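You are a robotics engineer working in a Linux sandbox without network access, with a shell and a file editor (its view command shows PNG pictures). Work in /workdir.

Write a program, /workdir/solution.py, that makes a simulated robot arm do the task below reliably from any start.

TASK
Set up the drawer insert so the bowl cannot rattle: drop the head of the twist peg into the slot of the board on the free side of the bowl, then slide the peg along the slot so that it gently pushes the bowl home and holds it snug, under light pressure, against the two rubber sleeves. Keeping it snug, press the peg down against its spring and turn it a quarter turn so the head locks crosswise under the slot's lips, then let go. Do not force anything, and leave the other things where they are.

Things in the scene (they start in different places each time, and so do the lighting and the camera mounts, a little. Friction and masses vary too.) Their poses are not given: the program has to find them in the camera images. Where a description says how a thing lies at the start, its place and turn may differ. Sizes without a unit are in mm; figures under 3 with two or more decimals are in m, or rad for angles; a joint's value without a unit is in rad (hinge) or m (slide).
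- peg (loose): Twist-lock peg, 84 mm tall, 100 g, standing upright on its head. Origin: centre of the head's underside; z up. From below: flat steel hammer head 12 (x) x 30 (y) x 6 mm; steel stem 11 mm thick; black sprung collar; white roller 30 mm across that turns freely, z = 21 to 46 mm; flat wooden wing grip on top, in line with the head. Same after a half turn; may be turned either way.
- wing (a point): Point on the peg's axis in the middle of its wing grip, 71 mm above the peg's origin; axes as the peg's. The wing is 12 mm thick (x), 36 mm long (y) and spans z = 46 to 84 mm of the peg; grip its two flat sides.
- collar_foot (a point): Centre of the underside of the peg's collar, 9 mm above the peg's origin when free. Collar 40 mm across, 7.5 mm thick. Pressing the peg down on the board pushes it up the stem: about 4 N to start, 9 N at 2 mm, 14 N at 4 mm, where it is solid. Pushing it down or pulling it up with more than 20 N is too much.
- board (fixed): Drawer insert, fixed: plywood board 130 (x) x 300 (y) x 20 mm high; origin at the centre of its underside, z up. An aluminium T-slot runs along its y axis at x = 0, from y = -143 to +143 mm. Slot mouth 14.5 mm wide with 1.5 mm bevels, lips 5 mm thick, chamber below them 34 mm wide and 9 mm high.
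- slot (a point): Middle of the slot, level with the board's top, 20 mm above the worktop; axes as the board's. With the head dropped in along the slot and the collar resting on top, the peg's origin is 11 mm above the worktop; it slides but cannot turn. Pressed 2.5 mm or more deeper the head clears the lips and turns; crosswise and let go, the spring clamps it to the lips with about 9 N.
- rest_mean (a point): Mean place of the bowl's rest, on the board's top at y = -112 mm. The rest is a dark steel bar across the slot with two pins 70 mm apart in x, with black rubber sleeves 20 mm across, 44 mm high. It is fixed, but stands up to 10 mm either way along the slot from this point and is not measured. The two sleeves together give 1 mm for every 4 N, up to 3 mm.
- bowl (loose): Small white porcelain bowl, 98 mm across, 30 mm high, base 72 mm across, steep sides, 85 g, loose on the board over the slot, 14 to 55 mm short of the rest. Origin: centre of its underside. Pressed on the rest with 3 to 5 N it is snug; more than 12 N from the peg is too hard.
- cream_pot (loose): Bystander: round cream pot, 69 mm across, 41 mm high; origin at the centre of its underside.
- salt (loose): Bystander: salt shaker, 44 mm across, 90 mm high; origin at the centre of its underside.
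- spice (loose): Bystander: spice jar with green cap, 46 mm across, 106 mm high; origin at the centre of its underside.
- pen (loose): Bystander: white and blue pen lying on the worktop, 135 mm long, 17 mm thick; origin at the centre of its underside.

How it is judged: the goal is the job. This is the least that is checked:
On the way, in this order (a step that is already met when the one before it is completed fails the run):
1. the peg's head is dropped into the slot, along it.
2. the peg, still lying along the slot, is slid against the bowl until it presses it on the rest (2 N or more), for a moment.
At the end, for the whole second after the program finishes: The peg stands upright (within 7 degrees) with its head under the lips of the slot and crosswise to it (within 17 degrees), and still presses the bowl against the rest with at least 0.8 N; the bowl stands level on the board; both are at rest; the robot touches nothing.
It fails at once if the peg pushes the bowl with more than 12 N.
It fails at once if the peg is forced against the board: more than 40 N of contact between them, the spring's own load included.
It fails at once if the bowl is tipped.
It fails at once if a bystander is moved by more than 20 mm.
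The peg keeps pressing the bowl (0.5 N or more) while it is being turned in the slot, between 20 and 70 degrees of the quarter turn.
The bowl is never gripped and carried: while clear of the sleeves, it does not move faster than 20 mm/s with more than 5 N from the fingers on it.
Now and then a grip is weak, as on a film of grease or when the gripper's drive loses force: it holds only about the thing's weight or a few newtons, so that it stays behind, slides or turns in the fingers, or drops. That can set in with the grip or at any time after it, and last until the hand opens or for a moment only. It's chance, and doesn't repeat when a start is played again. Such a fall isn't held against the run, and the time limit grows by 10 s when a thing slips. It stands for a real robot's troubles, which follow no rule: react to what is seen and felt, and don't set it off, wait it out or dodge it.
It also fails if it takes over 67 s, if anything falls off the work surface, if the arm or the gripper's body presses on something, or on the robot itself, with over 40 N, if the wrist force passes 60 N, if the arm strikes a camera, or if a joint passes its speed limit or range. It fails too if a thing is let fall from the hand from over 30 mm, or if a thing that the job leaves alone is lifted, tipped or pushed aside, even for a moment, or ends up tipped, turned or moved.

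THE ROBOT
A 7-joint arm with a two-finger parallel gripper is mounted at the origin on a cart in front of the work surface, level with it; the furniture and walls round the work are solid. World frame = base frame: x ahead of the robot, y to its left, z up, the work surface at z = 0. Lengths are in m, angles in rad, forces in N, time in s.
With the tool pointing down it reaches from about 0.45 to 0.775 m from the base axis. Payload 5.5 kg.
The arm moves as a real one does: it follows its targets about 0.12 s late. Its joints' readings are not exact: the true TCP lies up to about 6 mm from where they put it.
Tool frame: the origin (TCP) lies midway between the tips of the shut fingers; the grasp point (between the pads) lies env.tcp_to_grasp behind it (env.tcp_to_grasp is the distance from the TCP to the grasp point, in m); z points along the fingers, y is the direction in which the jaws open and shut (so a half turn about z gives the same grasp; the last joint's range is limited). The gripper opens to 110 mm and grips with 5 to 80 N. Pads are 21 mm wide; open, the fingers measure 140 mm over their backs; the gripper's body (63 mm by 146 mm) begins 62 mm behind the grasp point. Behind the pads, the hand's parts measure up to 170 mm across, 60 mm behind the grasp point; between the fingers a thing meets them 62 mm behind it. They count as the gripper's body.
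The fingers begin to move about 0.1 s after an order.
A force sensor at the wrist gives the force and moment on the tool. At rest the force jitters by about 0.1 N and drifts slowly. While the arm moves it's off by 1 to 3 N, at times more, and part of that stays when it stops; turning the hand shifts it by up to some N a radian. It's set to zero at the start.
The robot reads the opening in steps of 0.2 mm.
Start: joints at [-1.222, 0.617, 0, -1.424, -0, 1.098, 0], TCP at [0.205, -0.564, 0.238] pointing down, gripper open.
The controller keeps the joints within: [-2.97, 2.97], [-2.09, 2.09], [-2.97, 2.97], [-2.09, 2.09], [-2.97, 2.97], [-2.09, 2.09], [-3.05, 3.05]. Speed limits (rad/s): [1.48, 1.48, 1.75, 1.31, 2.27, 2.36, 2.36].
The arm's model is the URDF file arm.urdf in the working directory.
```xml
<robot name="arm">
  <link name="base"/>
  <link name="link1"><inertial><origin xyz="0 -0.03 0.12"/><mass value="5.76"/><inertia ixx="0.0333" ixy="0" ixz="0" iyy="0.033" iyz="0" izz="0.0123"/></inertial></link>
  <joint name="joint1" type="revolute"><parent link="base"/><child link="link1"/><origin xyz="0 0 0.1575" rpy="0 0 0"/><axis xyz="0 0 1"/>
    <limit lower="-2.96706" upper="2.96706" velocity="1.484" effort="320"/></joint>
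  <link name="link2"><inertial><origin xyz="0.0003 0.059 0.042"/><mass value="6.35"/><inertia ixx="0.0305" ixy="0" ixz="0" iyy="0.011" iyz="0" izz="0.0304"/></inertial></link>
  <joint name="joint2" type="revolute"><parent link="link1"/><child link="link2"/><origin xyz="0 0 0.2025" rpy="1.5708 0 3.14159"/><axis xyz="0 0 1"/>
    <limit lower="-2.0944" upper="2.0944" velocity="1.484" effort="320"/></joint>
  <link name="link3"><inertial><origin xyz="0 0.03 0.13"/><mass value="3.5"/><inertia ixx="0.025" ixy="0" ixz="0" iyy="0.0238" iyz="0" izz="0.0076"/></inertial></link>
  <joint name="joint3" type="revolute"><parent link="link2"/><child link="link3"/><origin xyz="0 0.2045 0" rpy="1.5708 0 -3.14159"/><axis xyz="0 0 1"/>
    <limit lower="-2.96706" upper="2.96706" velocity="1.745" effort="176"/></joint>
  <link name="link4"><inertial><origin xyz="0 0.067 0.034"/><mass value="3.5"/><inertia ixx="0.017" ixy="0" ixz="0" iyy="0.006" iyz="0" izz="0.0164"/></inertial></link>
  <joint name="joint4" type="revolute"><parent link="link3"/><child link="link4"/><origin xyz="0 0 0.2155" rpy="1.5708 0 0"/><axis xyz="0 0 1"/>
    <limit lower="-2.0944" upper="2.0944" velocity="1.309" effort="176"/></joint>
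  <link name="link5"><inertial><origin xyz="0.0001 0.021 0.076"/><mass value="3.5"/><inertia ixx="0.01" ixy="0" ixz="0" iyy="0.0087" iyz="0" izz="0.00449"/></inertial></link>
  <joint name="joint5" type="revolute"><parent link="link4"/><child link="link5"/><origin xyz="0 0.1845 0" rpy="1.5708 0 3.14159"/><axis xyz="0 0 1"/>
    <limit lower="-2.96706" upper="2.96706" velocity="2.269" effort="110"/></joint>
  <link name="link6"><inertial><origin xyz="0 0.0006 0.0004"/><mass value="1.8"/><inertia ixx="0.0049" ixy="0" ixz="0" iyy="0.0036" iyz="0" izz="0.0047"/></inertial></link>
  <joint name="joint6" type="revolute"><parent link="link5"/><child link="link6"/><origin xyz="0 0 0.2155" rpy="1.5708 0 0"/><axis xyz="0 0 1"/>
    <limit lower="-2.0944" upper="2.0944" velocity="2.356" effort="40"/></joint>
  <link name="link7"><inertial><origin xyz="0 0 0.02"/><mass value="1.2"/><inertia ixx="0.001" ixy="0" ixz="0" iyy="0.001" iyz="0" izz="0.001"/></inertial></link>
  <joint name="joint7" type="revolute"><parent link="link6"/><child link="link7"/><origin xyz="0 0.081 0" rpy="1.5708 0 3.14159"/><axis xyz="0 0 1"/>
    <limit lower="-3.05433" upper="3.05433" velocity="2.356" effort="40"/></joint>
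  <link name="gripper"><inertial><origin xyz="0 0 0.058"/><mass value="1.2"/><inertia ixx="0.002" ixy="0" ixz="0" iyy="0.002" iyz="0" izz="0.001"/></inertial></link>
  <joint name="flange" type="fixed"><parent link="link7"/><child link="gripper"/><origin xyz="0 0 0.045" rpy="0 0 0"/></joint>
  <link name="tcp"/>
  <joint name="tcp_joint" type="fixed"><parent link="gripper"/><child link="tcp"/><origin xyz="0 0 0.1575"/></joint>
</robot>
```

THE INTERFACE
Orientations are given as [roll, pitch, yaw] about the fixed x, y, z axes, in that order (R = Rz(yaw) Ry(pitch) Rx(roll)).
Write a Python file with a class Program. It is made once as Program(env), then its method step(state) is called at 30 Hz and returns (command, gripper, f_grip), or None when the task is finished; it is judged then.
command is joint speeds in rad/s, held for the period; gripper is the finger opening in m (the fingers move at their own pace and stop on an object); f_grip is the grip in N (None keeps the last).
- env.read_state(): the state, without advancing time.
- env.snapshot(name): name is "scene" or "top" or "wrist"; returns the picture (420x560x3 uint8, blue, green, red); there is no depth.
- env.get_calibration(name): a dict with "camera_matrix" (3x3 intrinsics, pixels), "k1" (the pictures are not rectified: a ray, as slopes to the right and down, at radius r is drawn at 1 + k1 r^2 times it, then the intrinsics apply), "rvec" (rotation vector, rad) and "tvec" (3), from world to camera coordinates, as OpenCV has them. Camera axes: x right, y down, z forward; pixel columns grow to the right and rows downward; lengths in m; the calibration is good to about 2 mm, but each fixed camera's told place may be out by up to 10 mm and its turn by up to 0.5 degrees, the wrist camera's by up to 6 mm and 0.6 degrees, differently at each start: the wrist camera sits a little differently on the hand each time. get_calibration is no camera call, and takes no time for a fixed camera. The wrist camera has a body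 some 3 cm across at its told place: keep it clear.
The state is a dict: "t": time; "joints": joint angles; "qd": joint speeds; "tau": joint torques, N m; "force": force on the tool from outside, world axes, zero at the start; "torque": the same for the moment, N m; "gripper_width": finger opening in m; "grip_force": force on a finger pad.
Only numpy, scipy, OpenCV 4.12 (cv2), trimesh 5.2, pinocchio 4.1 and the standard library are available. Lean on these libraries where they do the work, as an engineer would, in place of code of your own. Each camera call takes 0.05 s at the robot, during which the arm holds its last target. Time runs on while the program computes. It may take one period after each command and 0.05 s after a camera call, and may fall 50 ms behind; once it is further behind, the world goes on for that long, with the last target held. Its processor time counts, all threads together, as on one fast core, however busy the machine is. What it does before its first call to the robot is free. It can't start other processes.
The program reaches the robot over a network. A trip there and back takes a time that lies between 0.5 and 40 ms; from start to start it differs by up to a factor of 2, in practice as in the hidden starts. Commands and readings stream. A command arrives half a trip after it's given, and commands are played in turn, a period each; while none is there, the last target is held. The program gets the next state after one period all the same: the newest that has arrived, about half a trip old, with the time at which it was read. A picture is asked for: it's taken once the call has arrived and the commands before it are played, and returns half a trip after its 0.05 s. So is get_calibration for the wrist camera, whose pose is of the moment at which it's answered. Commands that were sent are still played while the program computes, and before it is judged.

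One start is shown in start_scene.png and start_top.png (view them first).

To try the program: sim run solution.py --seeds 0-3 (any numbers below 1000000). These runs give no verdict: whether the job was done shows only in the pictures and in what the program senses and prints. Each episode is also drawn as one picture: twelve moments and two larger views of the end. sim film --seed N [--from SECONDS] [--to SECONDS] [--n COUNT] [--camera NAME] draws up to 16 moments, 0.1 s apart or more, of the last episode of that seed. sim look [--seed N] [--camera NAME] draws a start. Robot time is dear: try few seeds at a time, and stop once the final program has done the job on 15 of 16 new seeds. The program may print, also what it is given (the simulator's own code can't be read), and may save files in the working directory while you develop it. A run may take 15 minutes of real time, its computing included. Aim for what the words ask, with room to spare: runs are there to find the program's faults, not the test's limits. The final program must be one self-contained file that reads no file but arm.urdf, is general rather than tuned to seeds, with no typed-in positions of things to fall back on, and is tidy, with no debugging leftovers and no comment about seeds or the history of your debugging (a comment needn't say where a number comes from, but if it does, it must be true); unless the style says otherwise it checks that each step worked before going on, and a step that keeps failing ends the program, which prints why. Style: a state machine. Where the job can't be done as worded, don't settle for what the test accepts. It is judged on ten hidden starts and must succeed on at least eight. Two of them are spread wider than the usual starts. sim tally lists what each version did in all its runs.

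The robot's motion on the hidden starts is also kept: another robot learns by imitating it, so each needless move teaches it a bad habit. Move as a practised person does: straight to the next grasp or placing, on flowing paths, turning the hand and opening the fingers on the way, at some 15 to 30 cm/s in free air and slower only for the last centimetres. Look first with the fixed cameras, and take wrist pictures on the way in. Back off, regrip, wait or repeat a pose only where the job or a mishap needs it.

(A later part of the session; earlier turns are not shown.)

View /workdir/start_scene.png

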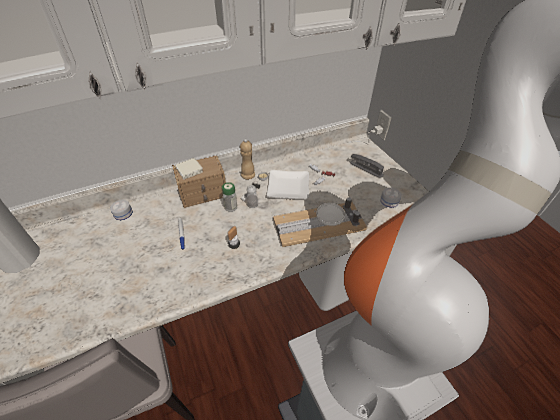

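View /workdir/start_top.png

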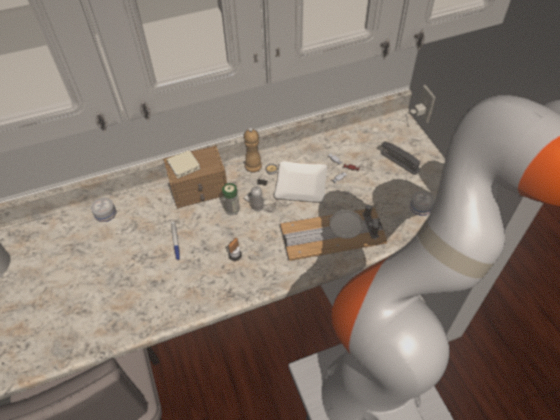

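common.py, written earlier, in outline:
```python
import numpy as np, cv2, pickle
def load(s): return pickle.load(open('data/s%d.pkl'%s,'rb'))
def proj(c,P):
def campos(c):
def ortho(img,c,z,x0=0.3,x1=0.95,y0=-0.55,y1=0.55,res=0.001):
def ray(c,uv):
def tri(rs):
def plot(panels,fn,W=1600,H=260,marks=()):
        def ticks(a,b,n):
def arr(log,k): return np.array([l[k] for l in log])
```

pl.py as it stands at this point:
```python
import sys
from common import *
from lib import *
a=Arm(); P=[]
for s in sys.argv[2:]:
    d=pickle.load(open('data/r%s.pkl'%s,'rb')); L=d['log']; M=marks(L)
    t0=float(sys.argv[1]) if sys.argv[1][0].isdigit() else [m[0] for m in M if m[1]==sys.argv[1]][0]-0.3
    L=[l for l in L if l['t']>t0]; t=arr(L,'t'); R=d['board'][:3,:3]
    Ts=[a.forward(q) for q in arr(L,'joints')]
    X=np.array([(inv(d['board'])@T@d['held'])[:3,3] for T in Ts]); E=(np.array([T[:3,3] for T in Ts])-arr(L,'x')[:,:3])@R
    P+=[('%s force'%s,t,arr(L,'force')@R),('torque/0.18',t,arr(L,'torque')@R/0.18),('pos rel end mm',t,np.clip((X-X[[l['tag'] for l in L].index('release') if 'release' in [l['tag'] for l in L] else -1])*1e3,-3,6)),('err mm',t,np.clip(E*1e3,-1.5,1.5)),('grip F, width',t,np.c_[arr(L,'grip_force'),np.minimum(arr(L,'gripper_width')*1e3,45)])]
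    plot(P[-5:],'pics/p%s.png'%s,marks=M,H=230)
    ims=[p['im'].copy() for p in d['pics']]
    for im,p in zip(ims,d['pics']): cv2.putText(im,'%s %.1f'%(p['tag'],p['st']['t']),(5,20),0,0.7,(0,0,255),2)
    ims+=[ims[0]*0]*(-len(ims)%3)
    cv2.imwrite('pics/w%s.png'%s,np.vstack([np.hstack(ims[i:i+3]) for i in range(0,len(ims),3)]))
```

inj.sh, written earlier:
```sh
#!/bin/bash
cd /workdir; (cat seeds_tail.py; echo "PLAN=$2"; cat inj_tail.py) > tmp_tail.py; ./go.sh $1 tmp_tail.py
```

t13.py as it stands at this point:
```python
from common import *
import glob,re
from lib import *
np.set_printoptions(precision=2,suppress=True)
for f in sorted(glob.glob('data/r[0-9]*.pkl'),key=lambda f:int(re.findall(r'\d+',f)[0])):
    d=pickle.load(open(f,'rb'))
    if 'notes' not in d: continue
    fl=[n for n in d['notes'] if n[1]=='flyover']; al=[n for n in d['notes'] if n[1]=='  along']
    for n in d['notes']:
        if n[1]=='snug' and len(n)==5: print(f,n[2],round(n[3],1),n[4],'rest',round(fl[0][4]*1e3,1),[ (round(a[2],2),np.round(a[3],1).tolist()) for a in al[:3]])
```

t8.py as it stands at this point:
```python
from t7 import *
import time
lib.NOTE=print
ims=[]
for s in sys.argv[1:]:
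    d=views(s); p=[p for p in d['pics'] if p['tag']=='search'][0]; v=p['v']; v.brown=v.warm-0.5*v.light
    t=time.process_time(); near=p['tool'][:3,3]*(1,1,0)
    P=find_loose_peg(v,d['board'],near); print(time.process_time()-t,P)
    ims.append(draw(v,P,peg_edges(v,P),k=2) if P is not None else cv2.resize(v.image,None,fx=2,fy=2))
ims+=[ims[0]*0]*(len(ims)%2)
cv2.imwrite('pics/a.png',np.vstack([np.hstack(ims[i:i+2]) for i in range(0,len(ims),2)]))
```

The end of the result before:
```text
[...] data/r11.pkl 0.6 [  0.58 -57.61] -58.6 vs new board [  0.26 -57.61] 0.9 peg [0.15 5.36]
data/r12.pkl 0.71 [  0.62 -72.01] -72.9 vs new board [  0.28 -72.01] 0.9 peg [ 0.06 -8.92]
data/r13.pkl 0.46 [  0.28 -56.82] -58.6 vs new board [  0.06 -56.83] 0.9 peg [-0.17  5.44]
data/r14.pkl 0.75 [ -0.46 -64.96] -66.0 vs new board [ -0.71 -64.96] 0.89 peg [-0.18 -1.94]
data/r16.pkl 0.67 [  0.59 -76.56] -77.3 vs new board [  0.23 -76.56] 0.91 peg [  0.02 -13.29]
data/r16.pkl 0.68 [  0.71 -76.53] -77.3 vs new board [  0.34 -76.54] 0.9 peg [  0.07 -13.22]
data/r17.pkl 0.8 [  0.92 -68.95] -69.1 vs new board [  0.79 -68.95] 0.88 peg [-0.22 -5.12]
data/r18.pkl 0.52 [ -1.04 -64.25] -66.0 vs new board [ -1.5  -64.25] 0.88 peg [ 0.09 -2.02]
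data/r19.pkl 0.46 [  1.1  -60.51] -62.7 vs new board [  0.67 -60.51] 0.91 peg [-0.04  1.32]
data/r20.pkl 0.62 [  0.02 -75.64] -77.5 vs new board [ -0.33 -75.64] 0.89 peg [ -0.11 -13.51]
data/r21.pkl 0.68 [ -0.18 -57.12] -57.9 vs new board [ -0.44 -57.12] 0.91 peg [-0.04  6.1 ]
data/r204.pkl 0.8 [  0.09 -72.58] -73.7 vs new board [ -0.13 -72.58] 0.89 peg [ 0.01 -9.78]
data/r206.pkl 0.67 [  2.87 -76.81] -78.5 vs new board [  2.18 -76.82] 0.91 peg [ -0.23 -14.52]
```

```bash
cd /workdir && cat > t15.py <<'E'
from common import *
import glob,re
import lib
from lib import *
lib.NOTE=lambda *a:None
np.set_printoptions(precision=2,suppress=True)
def meas(v,b,y):
    b2,sh2=measure_board(v,b,y,(5,2))
    rough=b2@pose(p=(0,y,0))
    _,shift=best_shift(v,rough,bowl_edges(v,rough),v.span(0.012,rough[:3,3]))
    start=np.r_[shift_to_move(v,rough,(0,0,.035),shift),np.zeros(4)]
    found,share=fit(v,bowl_edges,rough,(0.01,0.03,0,0,0,0),(6,3,2),start)
    return b2,found,share
ims=[]
for f in sorted(glob.glob('data/r[0-9]*.pkl'),key=lambda f:int(re.findall(r'\d+',f)[0])):
    d=pickle.load(open(f,'rb'))
    if 'notes' not in d: continue
    out=[]
    for p in d['pics']:
        if p['tag'] not in('push','release'): continue
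        v=View(p['im'],d['lens'],p['tool']@d['mount']); v.hide(p['tool'],*hand_solids(p['st']['gripper_width']))
        b2,found,share=meas(v,p['board'],float(p['bowl_y']))
        out.append((p['tag'],round(float(share),2),np.round((inv(b2)@found)[:2,3]*1e3,1).tolist()))
        if p['tag']=='push' and f[6:-4] in('206','18','1','204'):
            im=cv2.resize(p['im'],None,fx=2,fy=2,interpolation=cv2.INTER_CUBIC)
            for u in v.project(bowl_edges(v,found)[0].samples[:,0],found): cv2.circle(im,tuple(np.round(u*2+.5).astype(int).tolist()),1,(0,0,255),-1)
            ims.append(im[:560,200:920])
    print(f,out)
cv2.imwrite('pics/a.png',np.vstack([np.hstack(ims[:2]),np.hstack(ims[2:])]))
E
python t15.py
```

View /workdir/pics/a.png

```text
data/r0.pkl []
data/r1.pkl [('push', 0.68, [1.2, -68.5])]
data/r2.pkl [('push', 0.68, [-1.0, -61.5])]
data/r3.pkl [('push', 0.75, [0.1, -67.9])]
data/r4.pkl [('push', 0.66, [-0.1, -70.0])]
data/r5.pkl [('push', 0.76, [-1.0, -69.3])]
data/r6.pkl [('push', 0.57, [0.0, -64.6]), ('release', 0.38, [1.0, -62.2]), ('release', 0.41, [0.9, -61.4]), ('release', 0.45, [0.7, -61.8])]
data/r7.pkl [('push', 0.6, [-0.1, -59.3]), ('release', 0.43, [1.5, -57.3]), ('release', 0.42, [1.6, -56.8]), ('release', 0.41, [1.6, -56.7])]
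data/r8.pkl [('push', 0.62, [-0.9, -68.6]), ('release', 0.38, [0.5, -67.4]), ('release', 0.45, [0.6, -67.2]), ('release', 0.46, [0.6, -67.1])]
data/r9.pkl [('push', 0.81, [-0.4, -57.2]), ('release', 0.4, [0.2, -54.9])]
data/r10.pkl []
data/r11.pkl [('push', 0.7, [0.1, -58.1]), ('release', 0.42, [1.0, -54.4])]
data/r12.pkl [('push', 0.76, [0.3, -72.2]), ('release', 0.41, [1.0, -69.8])]
data/r13.pkl [('push', 0.51, [0.0, -56.9]), ('release', 0.38, [0.5, -55.2]), ('release', 0.41, [0.6, -54.4]), ('release', 0.4, [0.8, -53.7])]
data/r14.pkl [('push', 0.77, [-0.7, -65.0]), ('release', 0.39, [0.2, -63.0]), ('release', 0.39, [0.1, -62.1]), ('release', 0.39, [0.3, -61.1])]
data/r15.pkl []
data/r16.pkl [('push', 0.68, [0.3, -76.7]), ('push', 0.69, [0.4, -76.6]), ('release', 0.47, [1.4, -74.3])]
data/r17.pkl [('push', 0.8, [0.8, -69.0]), ('release', 0.42, [1.1, -66.4])]
data/r18.pkl [('push', 0.62, [-1.2, -64.5]), ('release', 0.48, [0.0, -62.9])]
data/r19.pkl [('push', 0.51, [0.4, -60.7]), ('release', 0.42, [1.2, -60.2])]
data/r20.pkl [('push', 0.61, [-0.3, -75.6]), ('release', 0.54, [1.0, -73.6])]
data/r21.pkl [('push', 0.68, [-0.4, -57.3]), ('release', 0.51, [-0.1, -55.0])]
data/r204.pkl [('push', 0.81, [-0.1, -72.6]), ('release', 0.27, [0.7, -71.7])]
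data/r206.pkl [('push', 0.71, [2.1, -76.9]), ('release', 0.44, [2.7, -72.6])]
```

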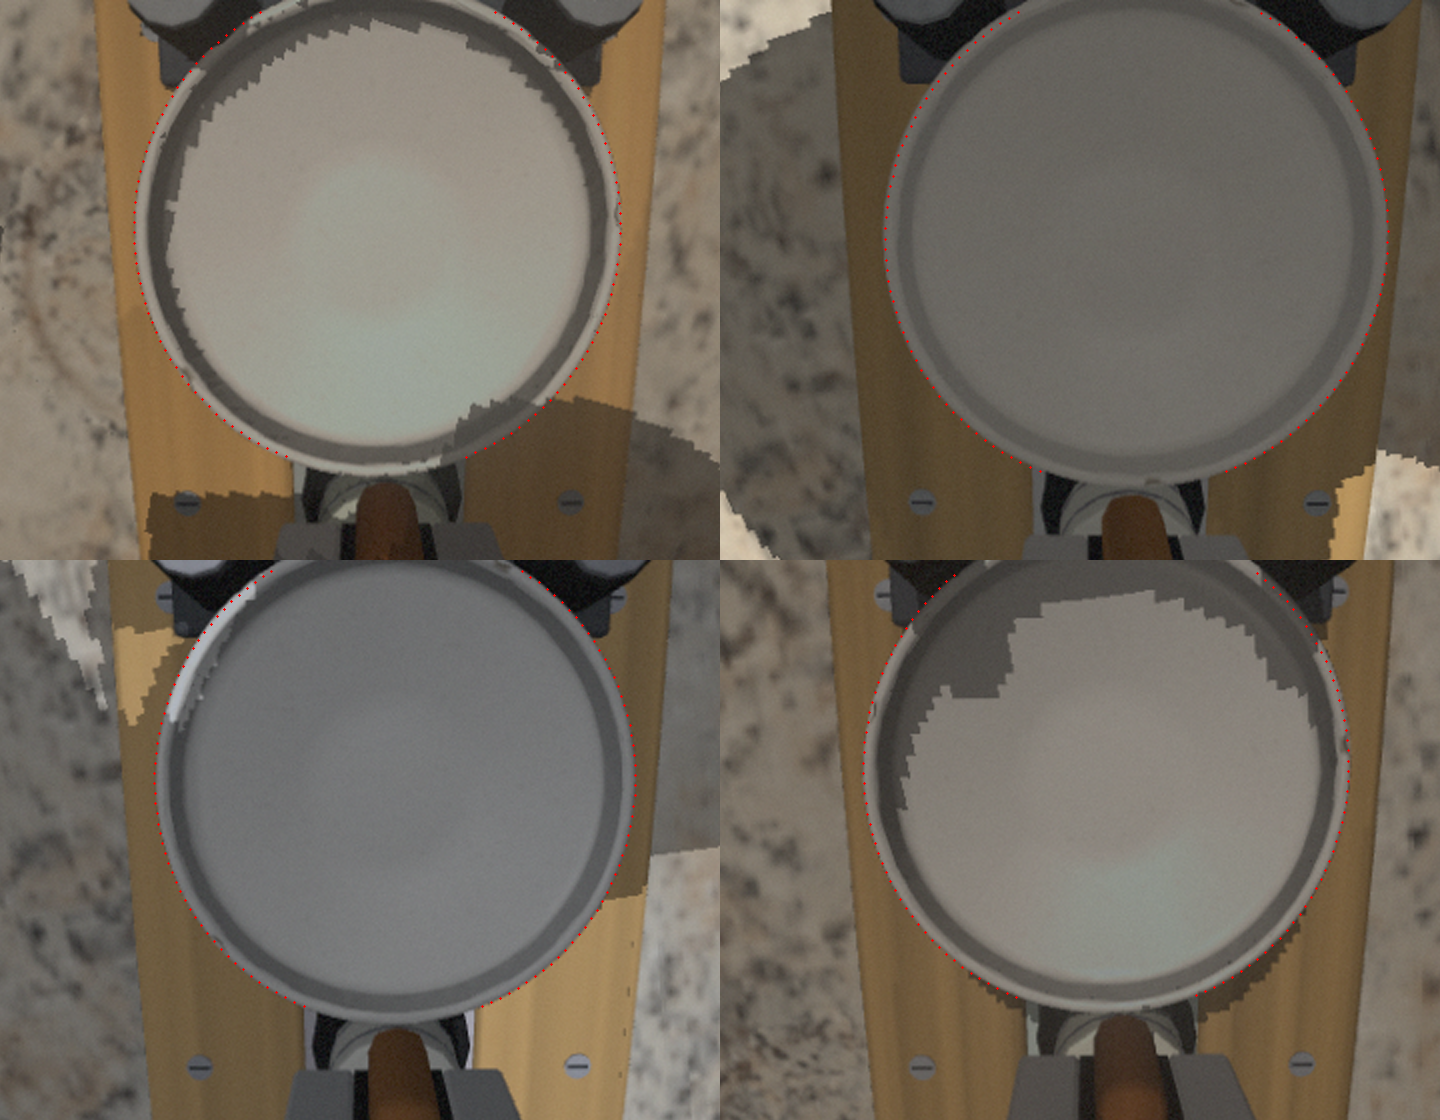

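```bash
cd /workdir && python - <<'E'
import cv2,numpy as np
a,b=[cv2.resize(cv2.imread('pics/film_%d_206.png'%k)[675+130:675+340,260:560],None,fx=3,fy=3,interpolation=cv2.INTER_CUBIC) for k in (95,97)]
g=[cv2.cvtColor(x,cv2.COLOR_BGR2GRAY) for x in(a,b)]
cv2.imwrite('pics/a.png',np.vstack([np.hstack([a,b]),np.hstack([np.dstack([g[0],g[0],g[1]]),a*0])]))
E
```

View /workdir/pics/a.png

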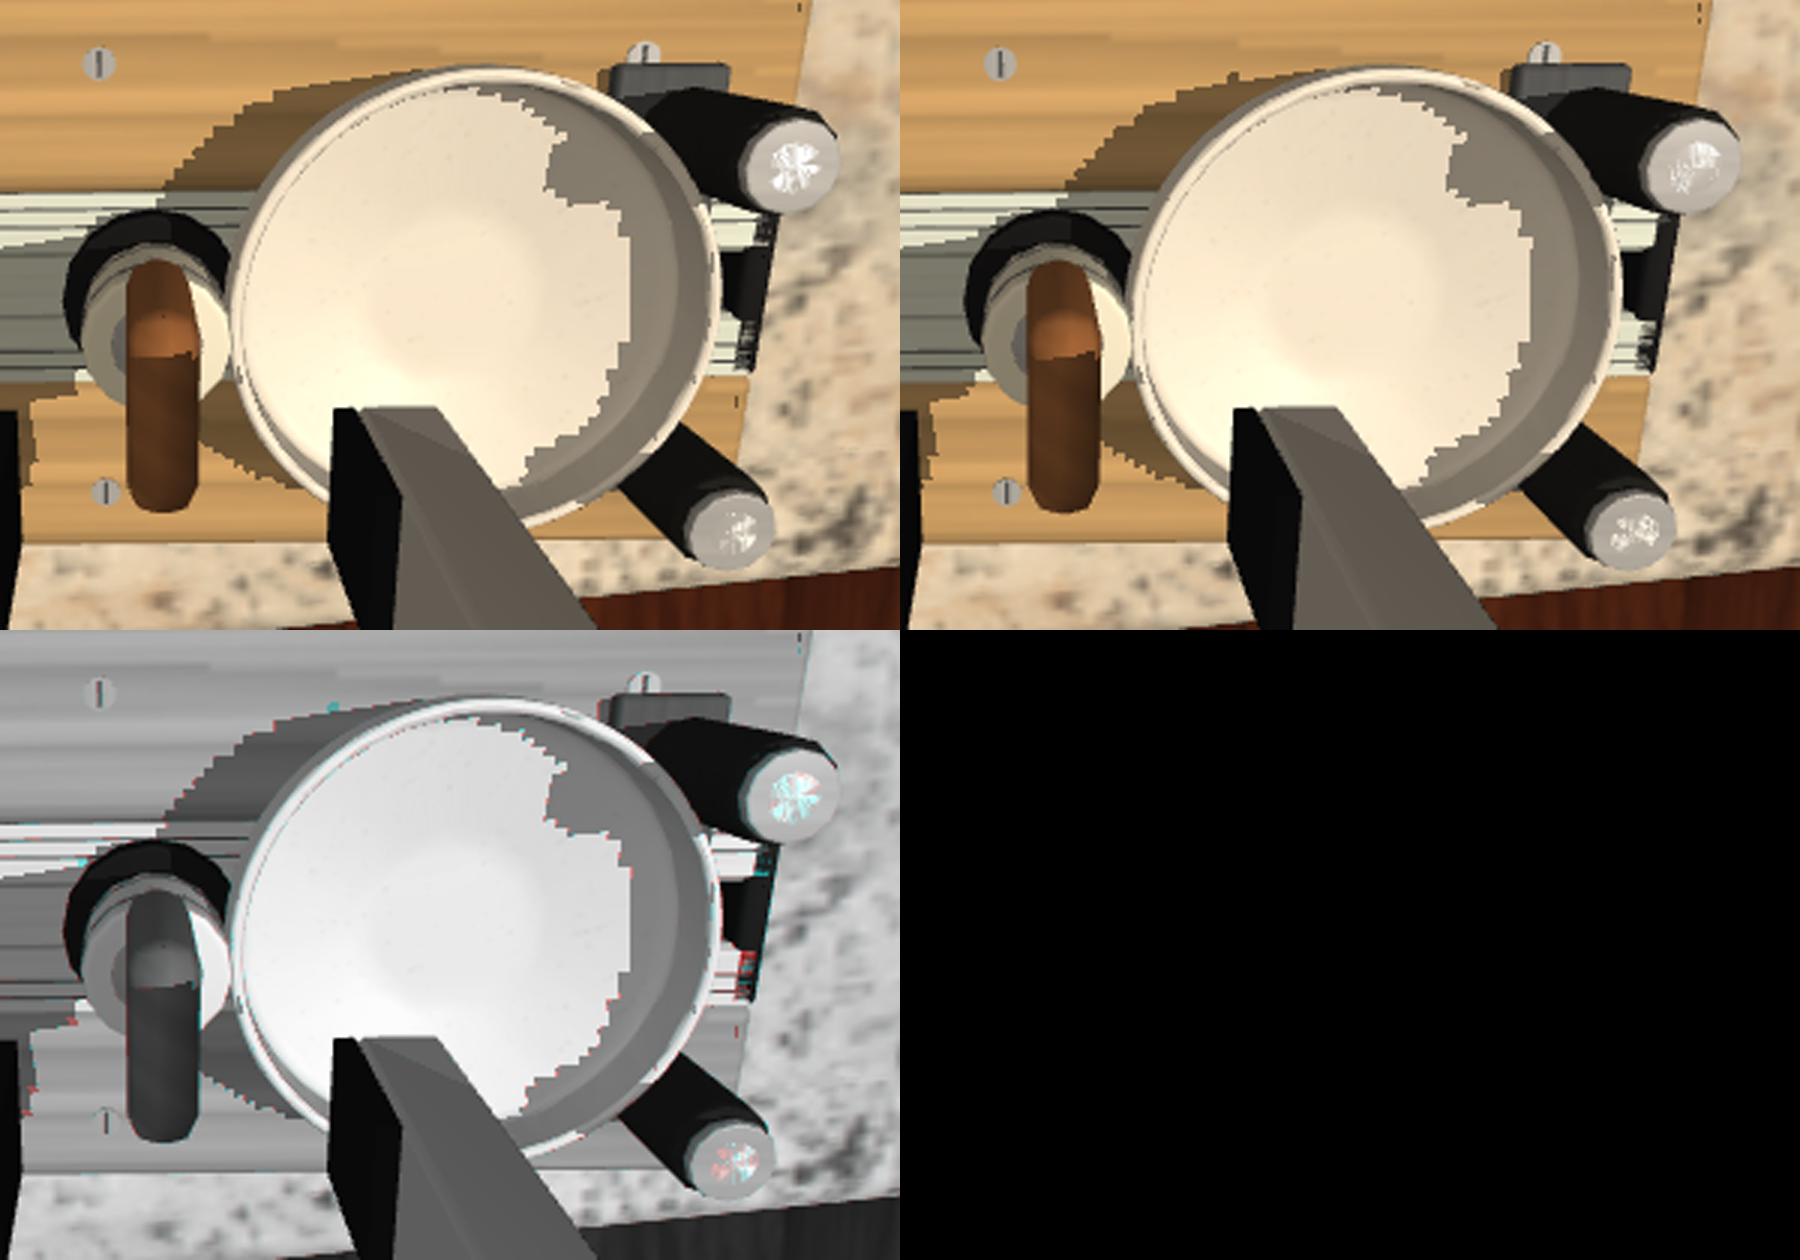

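```bash
cd /workdir && cat inj_tail.py; ./inj.sh 9-10 "{9:('carry',0.8,0.25,0.0135),10:('carry',1.0,0.25,0.0135)}" | grep -v "along\|held"
```

```text
# fault injection: PLAN[key] = (state, delay, duration or None until the hand opens, opening)
import json
_Q=Program
class Program(_Q):
    def step(s,st):
        r=_Q.step(s,st)
        if r is None: return r
        if not hasattr(s,'inj'):
            key='%06d'%(abs(s.env.get_calibration('top')['rvec'][0])*1e9%1e6); s.inj=PLAN.get(SEEDS.get(key)); s.t0=None; s.over=False
        if s.inj and not s.over:
            name,delay,dur,w=s.inj
            if s.t0 is None and s.name==name: s.t0=st['t']
            if s.t0 is not None and st['t']>=s.t0+delay:
                if r[1]>0.02 or (dur and st['t']>s.t0+delay+dur): s.over=True
                else: return r[0],(w if w>0.005 else r[1]),(r[2] if w>0.005 else 5.0)
        return r
seed 9: ran (13.06 s, 1.61 s of it while the program computed)
  peaks : {'wrist_N': 4.06, 'joint_speed': 0.49}
    0.00 -> reach
    2.96 flyover 0.5678 -0.0307 -0.1041 coarse yaw -0.0524
    4.39 peg 0.9091 [ 0.4872  0.3701 -0.0061] -0.0719
    4.39 -> grasp
    5.04 peg 0.9027 [ 0.4871  0.3692 -0.0053] -0.0734
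    5.72 -> carry
    7.0 s, carry: the peg has slipped out of the hand; going on with search.
    6.96 -> search
    8.62   loose [446 334] 0.26
    8.62   loose [304 176] 0.431
    8.62   loose [281 136] 0.4578
    8.62   loose [401   2] 0.4578
    8.62   loose [401  36] 0.4578
    8.62   loose [279 104] 0.4578
    11.03   loose [456 243] 0.3
    11.03   loose [445 323] 0.3
    11.03   loose [460 215] 0.3677
    11.03   loose [307 191] 0.3677
    11.03   loose [281 180] 0.3677
    11.03   loose [206   0] 0.3677
    Gave up in search: the peg is lost from sight.
    name 285303
seed 10: ran (34.7 s, 0.86 s of it while the program computed)
  peaks : {'wrist_N': 27.45, 'joint_speed': 0.84}
    0.00 -> reach
    2.59 flyover 0.608 -0.0205 -0.1186 coarse yaw 1.5708
    4.53 peg 1.0 [ 0.4085  0.4036 -0.0057] 1.4967
    4.53 -> grasp
    5.17 peg 0.9083 [ 0.4087  0.4034 -0.005 ] 1.5056
    5.86 -> carry
    7.3 s, carry: the peg has slipped out of the hand; going on with search.
    7.29 -> search
    8.96   loose [333 163] 0.75
    8.96   loose [398 261] 0.75
    8.96   loose [364 345] 0.75
    8.96   loose [344 189] 0.75
    8.96   loose [427 173] 0.75
    8.96   loose [417 332] 0.75
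    8.96 -> pick_up
    12.78 -> stand_up
    21.92 peg 1.0 [ 0.408   0.4067 -0.0064] -1.4038
    21.92 -> grasp
    22.57 peg 1.0 [ 0.4084  0.407  -0.005 ] -1.4
    23.26 -> carry
    25.46 slot 0.5345 [ 0.4602 -0.0901 -0.0007] -0.0201
    25.46 -> aim
    25.84 -> insert
    26.48 seated [ 0.054  58.8537 18.7879]
    27.2 s, insert: the head has not gone into the slot; going on with aim.
    27.23 slot 0.5377 [ 0.461  -0.089  -0.0004] -0.0206
    27.23 -> aim
    27.41 -> insert
    28.04 seated [ 0.1413 58.3627 18.7916]
    28.8 s, insert: the head has not gone into the slot; going on with aim.
    28.79 slot 0.5524 [ 0.4609 -0.0888 -0.0004] -0.0206
    28.79 -> aim
    28.98 -> insert
    29.58 seated [ 0.1503 58.4151 19.1334]
    30.3 s, insert: the head has not gone into the slot; going on with aim.
    30.33 slot 0.5481 [ 0.461  -0.0887 -0.0005] -0.0207
    30.33 -> aim
    30.52 -> insert
    31.12 seated [ 0.1355 58.3076 19.149 ]
    31.9 s, insert: the head has not gone into the slot; going on with aim.
    31.87 slot 0.5481 [ 0.4609 -0.0889 -0.0004] -0.0206
    31.87 -> aim
    32.05 -> insert
    32.65 seated [ 0.0502 58.4232 19.1302]
    33.4 s, insert: the head has not gone into the slot; going on with aim.
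    Gave up in aim: it keeps going wrong (the head has not gone into the slot).
    33.40 -> aim
    name 039135
2 run
film_99_9.png film_99_10.png
```

```bash
cd /workdir && python pl.py carry 9 10; sim film --seed 9 --from 6.2 --to 8.5 --n 12 --camera top
```

View /workdir/pics/w9.png

View /workdir/pics/w10.png

```text
picture: /workdir/pics/part_4_9.png
```

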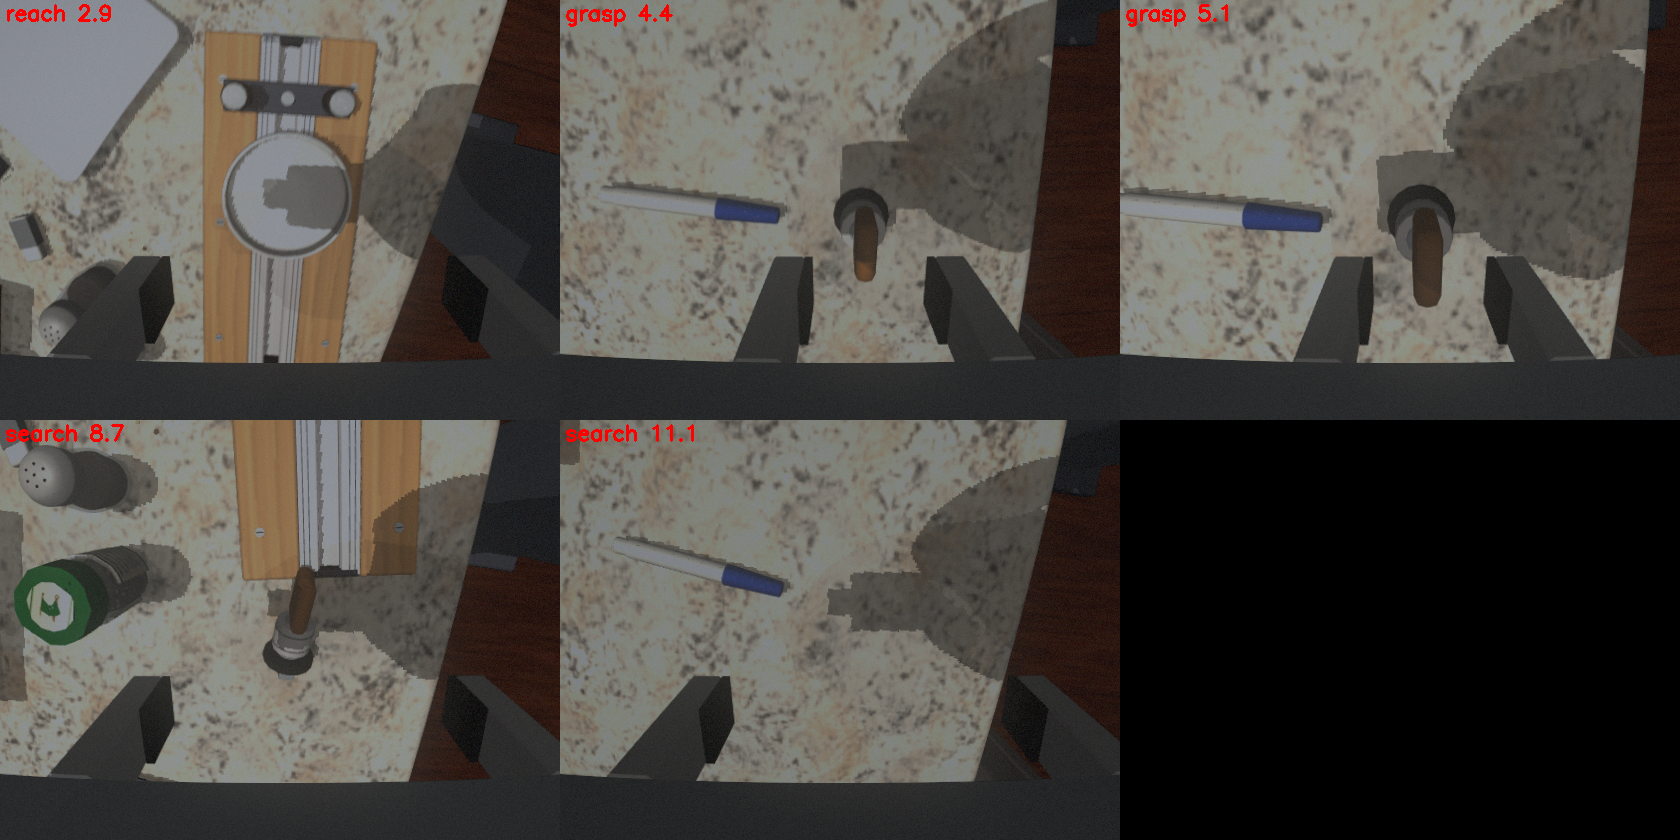

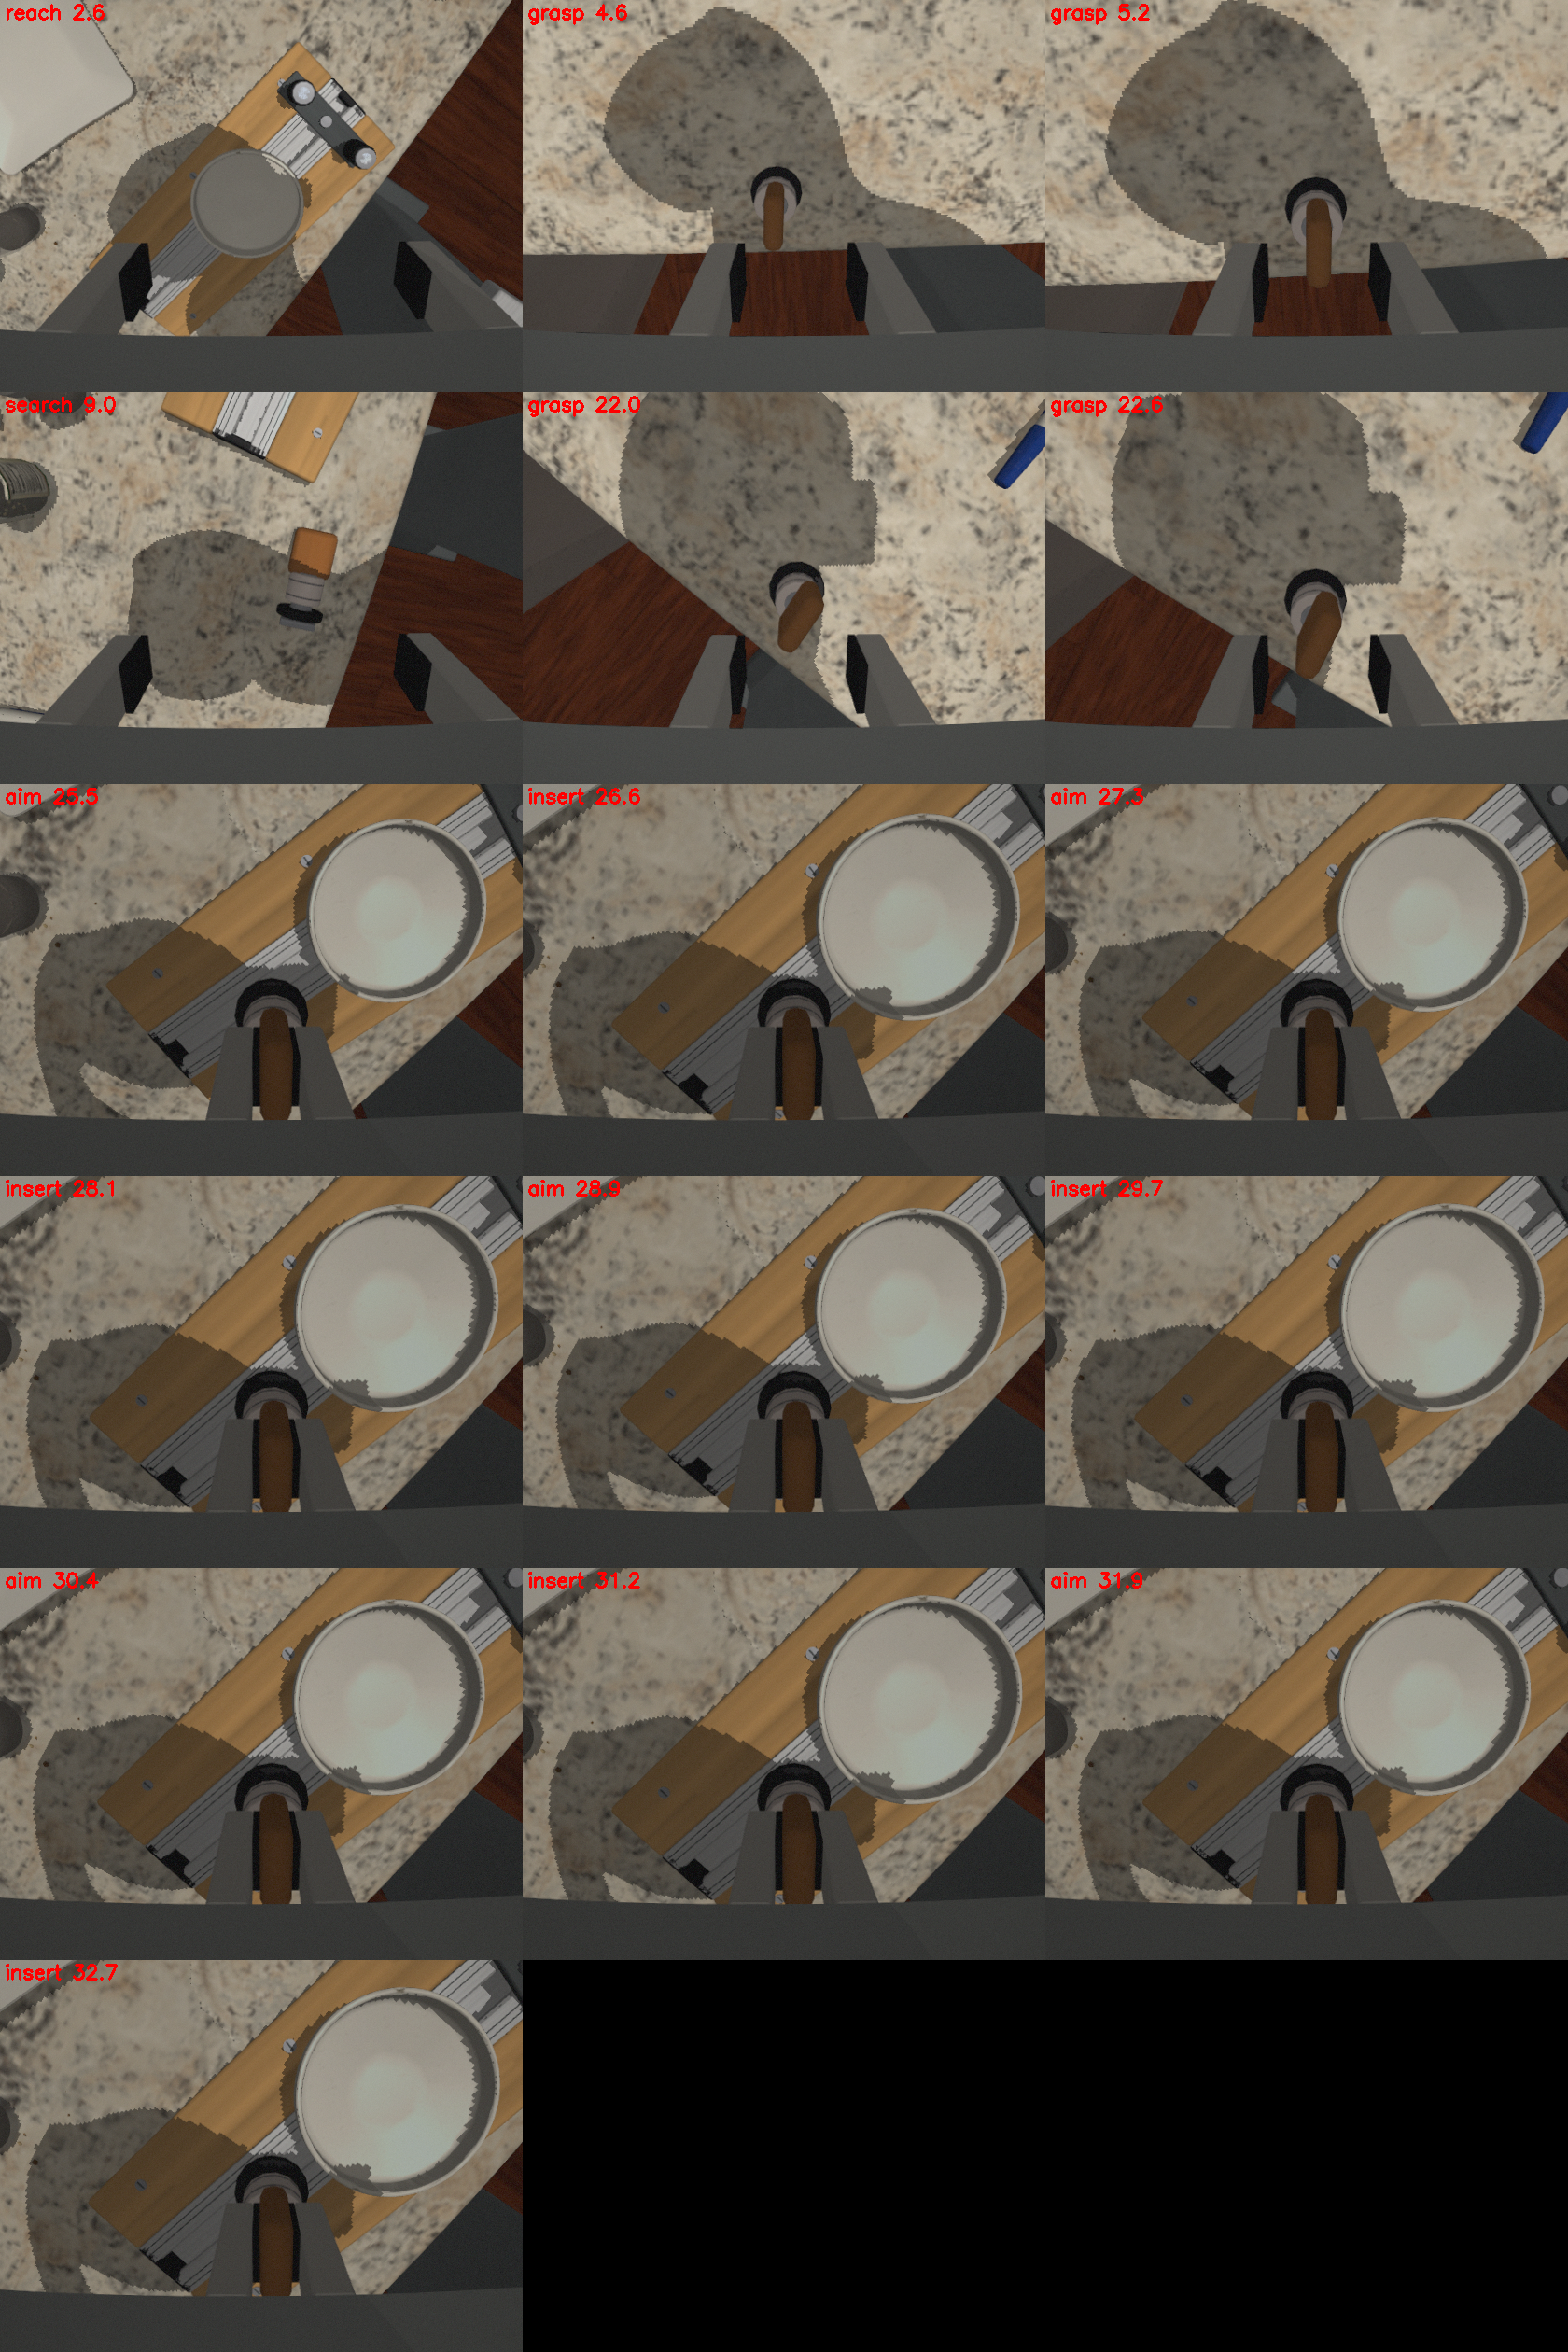

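```bash
cd /workdir && python - <<'E'
from common import *
np.set_printoptions(precision=2,suppress=True,linewidth=200)
d=pickle.load(open('data/r10.pkl','rb')); L=d['log']
for l in L[200:760:14]: print('%.1f'%l['t'],l['tag'],np.array(l['joints']),l['x'][:3],np.degrees(l['x'][3:]),np.array(l['force']))
F=np.array([norm(l['force']) for l in L]) if 'norm' in dir() else np.linalg.norm([l['force'] for l in L],axis=1)
i=F.argmax(); print(L[i]['t'],L[i]['tag'],L[i]['force'])
for l in L[i-8:i+14]: print('%.2f'%l['t'],l['tag'],l['x'][:3]*1e3,np.array(l['force']),l['gripper_width']*1e3,l['grip_force'])
E
```

```text
7.2 carry [ 0.39  0.6   0.01 -1.89 -0.01  0.65  1.33] [0.45 0.15 0.1 ] [117.47   0.  ] [ 0.23 -1.62 -2.81]
7.6 search [ 0.18  0.58  0.   -1.94 -0.    0.63  1.52] [0.46 0.08 0.1 ] [102.75   0.  ] [ 0.24 -2.02  0.68]
8.1 search [ 0.18  0.56  0.   -1.94 -0.    0.65  1.53] [0.46 0.09 0.13] [102.75   0.  ] [ 0.03  0.16 -1.06]
8.6 search [ 0.3   0.48  0.   -1.9  -0.    0.76  1.65] [0.45 0.15 0.16] [102.75   0.  ] [-0.85  1.18 -0.02]
9.8 pick_up [ 0.32  0.48  0.   -1.9  -0.    0.76  1.67] [0.45 0.15 0.16] [102.65  -0.3 ] [-0.08 -0.23 -0.05]
10.2 pick_up [ 0.18  0.48  0.01 -1.96  0.33  0.73  1.35] [0.43 0.14 0.14] [ 95.46 -22.93] [-0.78  0.55  0.79]
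10.7 pick_up [-0.11  0.72  0.01 -2.06  1.05  0.77  0.53] [0.41 0.13 0.05] [ 90.67 -38.  ] [-2.12 -2.6  -1.78]
11.2 pick_up [-0.12  0.84  0.01 -2.04  1.14  0.73  0.4 ] [0.41 0.13 0.03] [ 90.67 -38.  ] [ 0.25 -0.24  0.68]
11.6 pick_up [-0.12  0.87  0.01 -2.03  1.16  0.72  0.37] [0.41 0.13 0.02] [ 90.67 -38.  ] [ 0.33 -0.47  0.14]
12.1 pick_up [-0.12  0.9   0.01 -2.02  1.18  0.71  0.35] [0.41 0.13 0.01] [ 90.67 -38.  ] [ 0.33  0.66 -0.07]
12.6 pick_up [-0.12  0.9   0.01 -2.02  1.19  0.71  0.34] [0.41 0.13 0.01] [ 90.67 -38.  ] [ 0.32 -0.02  0.06]
13.0 stand_up [-0.12  0.9   0.01 -2.02  1.18  0.71  0.35] [0.41 0.13 0.02] [ 91.38 -37.63] [ 0.64  0.21 -2.57]
13.5 stand_up [ 0.05  0.71  0.01 -1.96  0.74  0.76  0.69] [0.41 0.17 0.09] [118.25 -23.44] [ 0.59 -1.1  -0.43]
13.9 stand_up [ 0.35  0.62  0.01 -1.88  0.24  0.76  0.85] [0.41 0.22 0.11] [151.35  -5.95] [-1.27  1.63 -1.95]
14.4 stand_up [ 0.59  0.55  0.01 -1.95 -0.13  0.57  0.81] [0.41 0.27 0.12] [184.45  11.53] [-2.73  0.   -1.09]
14.9 stand_up [ 0.68  0.49 -0.   -2.08 -0.62  0.15  0.82] [0.41 0.32 0.12] [217.55  29.01] [ 1.98  1.76 -0.2 ]
15.3 stand_up [ 0.62  0.57 -0.09 -2.08 -0.91 -0.47  0.49] [0.41 0.37 0.12] [250.65  46.5 ] [1.52 0.95 1.01]
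15.8 stand_up [ 0.45  0.87 -0.09 -1.96 -1.41 -0.99  0.38] [0.41 0.41 0.09] [276.85  60.34] [ 2.07 -0.68 -2.23]
16.3 stand_up [ 0.42  1.01 -0.09 -1.83 -1.52 -1.12  0.36] [0.41 0.41 0.07] [279.99  62.  ] [ 0.97 -0.09 -1.  ]
16.8 stand_up [ 0.42  1.02 -0.09 -1.81 -1.52 -1.12  0.35] [0.41 0.41 0.06] [280.  62.] [ 0.53 -0.13 -0.88]
17.2 stand_up [ 0.42  1.03 -0.09 -1.81 -1.51 -1.12  0.35] [0.41 0.41 0.06] [280.  62.] [ 0.46  0.05 -0.88]
17.7 stand_up [ 0.42  1.04 -0.09 -1.81 -1.51 -1.12  0.34] [0.41 0.41 0.06] [280.  62.] [-0.02 -0.15 -1.16]
18.1 stand_up [ 0.42  1.04 -0.09 -1.81 -1.51 -1.12  0.34] [0.41 0.41 0.06] [280.  62.] [ 0.42 -0.23 -1.2 ]
18.6 stand_up [ 0.42  1.05 -0.09 -1.81 -1.51 -1.12  0.34] [0.41 0.41 0.06] [280.  62.] [ 0.3  -0.19 -0.21]
19.1 stand_up [ 0.42  1.01 -0.09 -1.82 -1.52 -1.12  0.36] [0.41 0.41 0.09] [280.  62.] [ 0.07  0.99 -1.95]
19.6 stand_up [ 0.43  0.87 -0.09 -1.87 -1.59 -1.09  0.47] [0.41 0.41 0.13] [280.    56.32] [ 0.78 -0.68 -0.36]
20.0 stand_up [ 0.6   0.68 -0.1  -1.82 -2.07 -0.74  1.06] [0.41 0.41 0.14] [280.    21.89] [-0.87 -2.9   0.29]
20.5 stand_up [ 0.83  0.67 -0.11 -1.61 -2.88 -0.83  1.99] [0.41 0.41 0.15] [279.69   0.14] [1.4  1.49 1.42]
20.9 stand_up [ 0.89  0.69 -0.14 -1.56 -2.95 -0.89  2.33] [0.41 0.41 0.15] [255.94   0.  ] [ 0.97 -0.41 -0.41]
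21.4 stand_up [ 0.9   0.71 -0.16 -1.57 -2.95 -0.88  2.95] [0.41 0.41 0.14] [218.51   0.  ] [-0.29  0.73  0.46]
21.9 stand_up [ 0.95  0.75 -0.24 -1.58 -2.92 -0.84  3.04] [0.41 0.41 0.1 ] [190.52   0.  ] [-0.38 -1.29  1.13]
22.4 grasp [ 1.04  0.8  -0.38 -1.58 -2.77 -0.83  3.04] [0.41 0.41 0.09] [189.57   0.  ] [-0.08 -0.23  1.04]
22.9 grasp [ 1.12  0.89 -0.49 -1.58 -2.61 -0.8   3.04] [0.41 0.41 0.05] [189.79   0.  ] [ 0.53 -0.83 -1.02]
23.4 carry [ 1.17  0.94 -0.58 -1.58 -2.49 -0.82  3.04] [0.41 0.41 0.05] [189.79  -0.  ] [-0.45 -0.73 -1.81]
23.9 carry [ 1.19  0.85 -0.65 -1.63 -2.5  -0.88  3.04] [0.42 0.34 0.1 ] [173.3  -0. ] [0.54 3.06 1.07]
24.3 carry [ 1.11  0.79 -0.79 -1.83 -2.4  -0.84  3.04] [0.44 0.21 0.1 ] [140.11  -0.  ] [ 1.55 -3.02  0.49]
24.8 carry [ 0.99  0.85 -0.97 -1.93 -2.23 -0.89  3.04] [0.46 0.08 0.1 ] [106.9  -0. ] [ 1.63 -0.37  0.15]
25.3 carry [ 0.83  1.02 -1.18 -1.93 -2.02 -1.06  3.04] [ 0.47 -0.02  0.1 ] [79.56 -0.  ] [ 0.85 -2.99 -1.32]
25.8 aim [ 0.82  1.24 -1.33 -1.91 -1.82 -1.25  3.04] [ 0.47 -0.03  0.08] [77.31  0.  ] [-0.28 -0.68 -0.72]
26.2 insert [ 0.84  1.38 -1.42 -1.91 -1.71 -1.37  3.04] [ 0.47 -0.03  0.07] [77.3  0. ] [-0.44 -0.17 -1.28]
32.8 insert [-4.69  0.67 28.11]
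32.48 insert [473.46 -31.73  71.63] [-0.25 -0.19 -1.15] 11.977 13.999527543783188
32.52 insert [473.46 -31.73  71.23] [ 0.09 -0.29 -0.92] 11.977 13.999384939670563
32.55 insert [473.46 -31.73  70.83] [-0.33 -0.33 -1.34] 11.977 13.99946004152298
32.58 insert [473.46 -31.73  70.43] [-0.08 -0.75 -1.24] 11.977 13.999428749084473
32.62 insert [473.46 -31.73  70.03] [-0.51 -0.55 -1.1 ] 11.977 13.999376446008682
32.65 insert [473.46 -31.73  70.07] [-2.1   1.13  9.64] 11.977 13.999555259943008
32.68 insert [473.46 -31.73  70.28] [-4.3   1.72 25.8 ] 11.977 14.002150297164917
32.77 insert [473.46 -31.73  70.63] [-4.84  0.84 27.59] 11.977 14.00245651602745
32.80 insert [473.46 -31.73  70.97] [-4.69  0.67 28.11] 11.977 14.003047496080399
32.83 insert [473.46 -31.73  71.18] [-3.48  0.33 22.89] 11.977 14.000992476940155
32.87 insert [473.46 -31.73  71.23] [-1.3   0.05 14.68] 11.977 13.999315202236176
32.90 insert [473.46 -31.73  71.3 ] [-0.25 -0.56  7.55] 11.977 13.999474793672562
32.93 insert [473.46 -31.73  71.61] [ 0.43 -0.89  2.6 ] 11.977 13.999727368354797
32.97 insert [473.46 -31.73  72.31] [ 0.05 -0.73 -0.02] 11.977 13.999505192041397
33.00 insert [473.46 -31.73  73.56] [-0.32 -0.46 -1.28] 11.977 13.999553918838501
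33.03 insert [473.46 -31.73  75.32] [-0.18 -0.3  -1.7 ] 11.977 13.999497592449188
33.07 insert [473.46 -31.73  77.38] [-0.32 -0.11 -2.17] 11.977 13.999571353197098
33.10 insert [473.46 -31.73  79.41] [-0.71  0.   -1.9 ] 11.977 13.999498933553696
33.13 insert [473.46 -31.73  81.11] [-1.21  0.09 -1.77] 11.977 13.999490886926651
33.17 insert [473.46 -31.73  82.27] [-1.17 -0.37 -1.02] 11.977 13.999536484479904
33.20 insert [473.46 -31.73  82.9 ] [-0.4  -0.24 -1.35] 11.977 13.99943858385086
33.23 insert [473.46 -31.73  83.17] [-0.95  0.04 -0.93] 11.977 13.999543190002441
```

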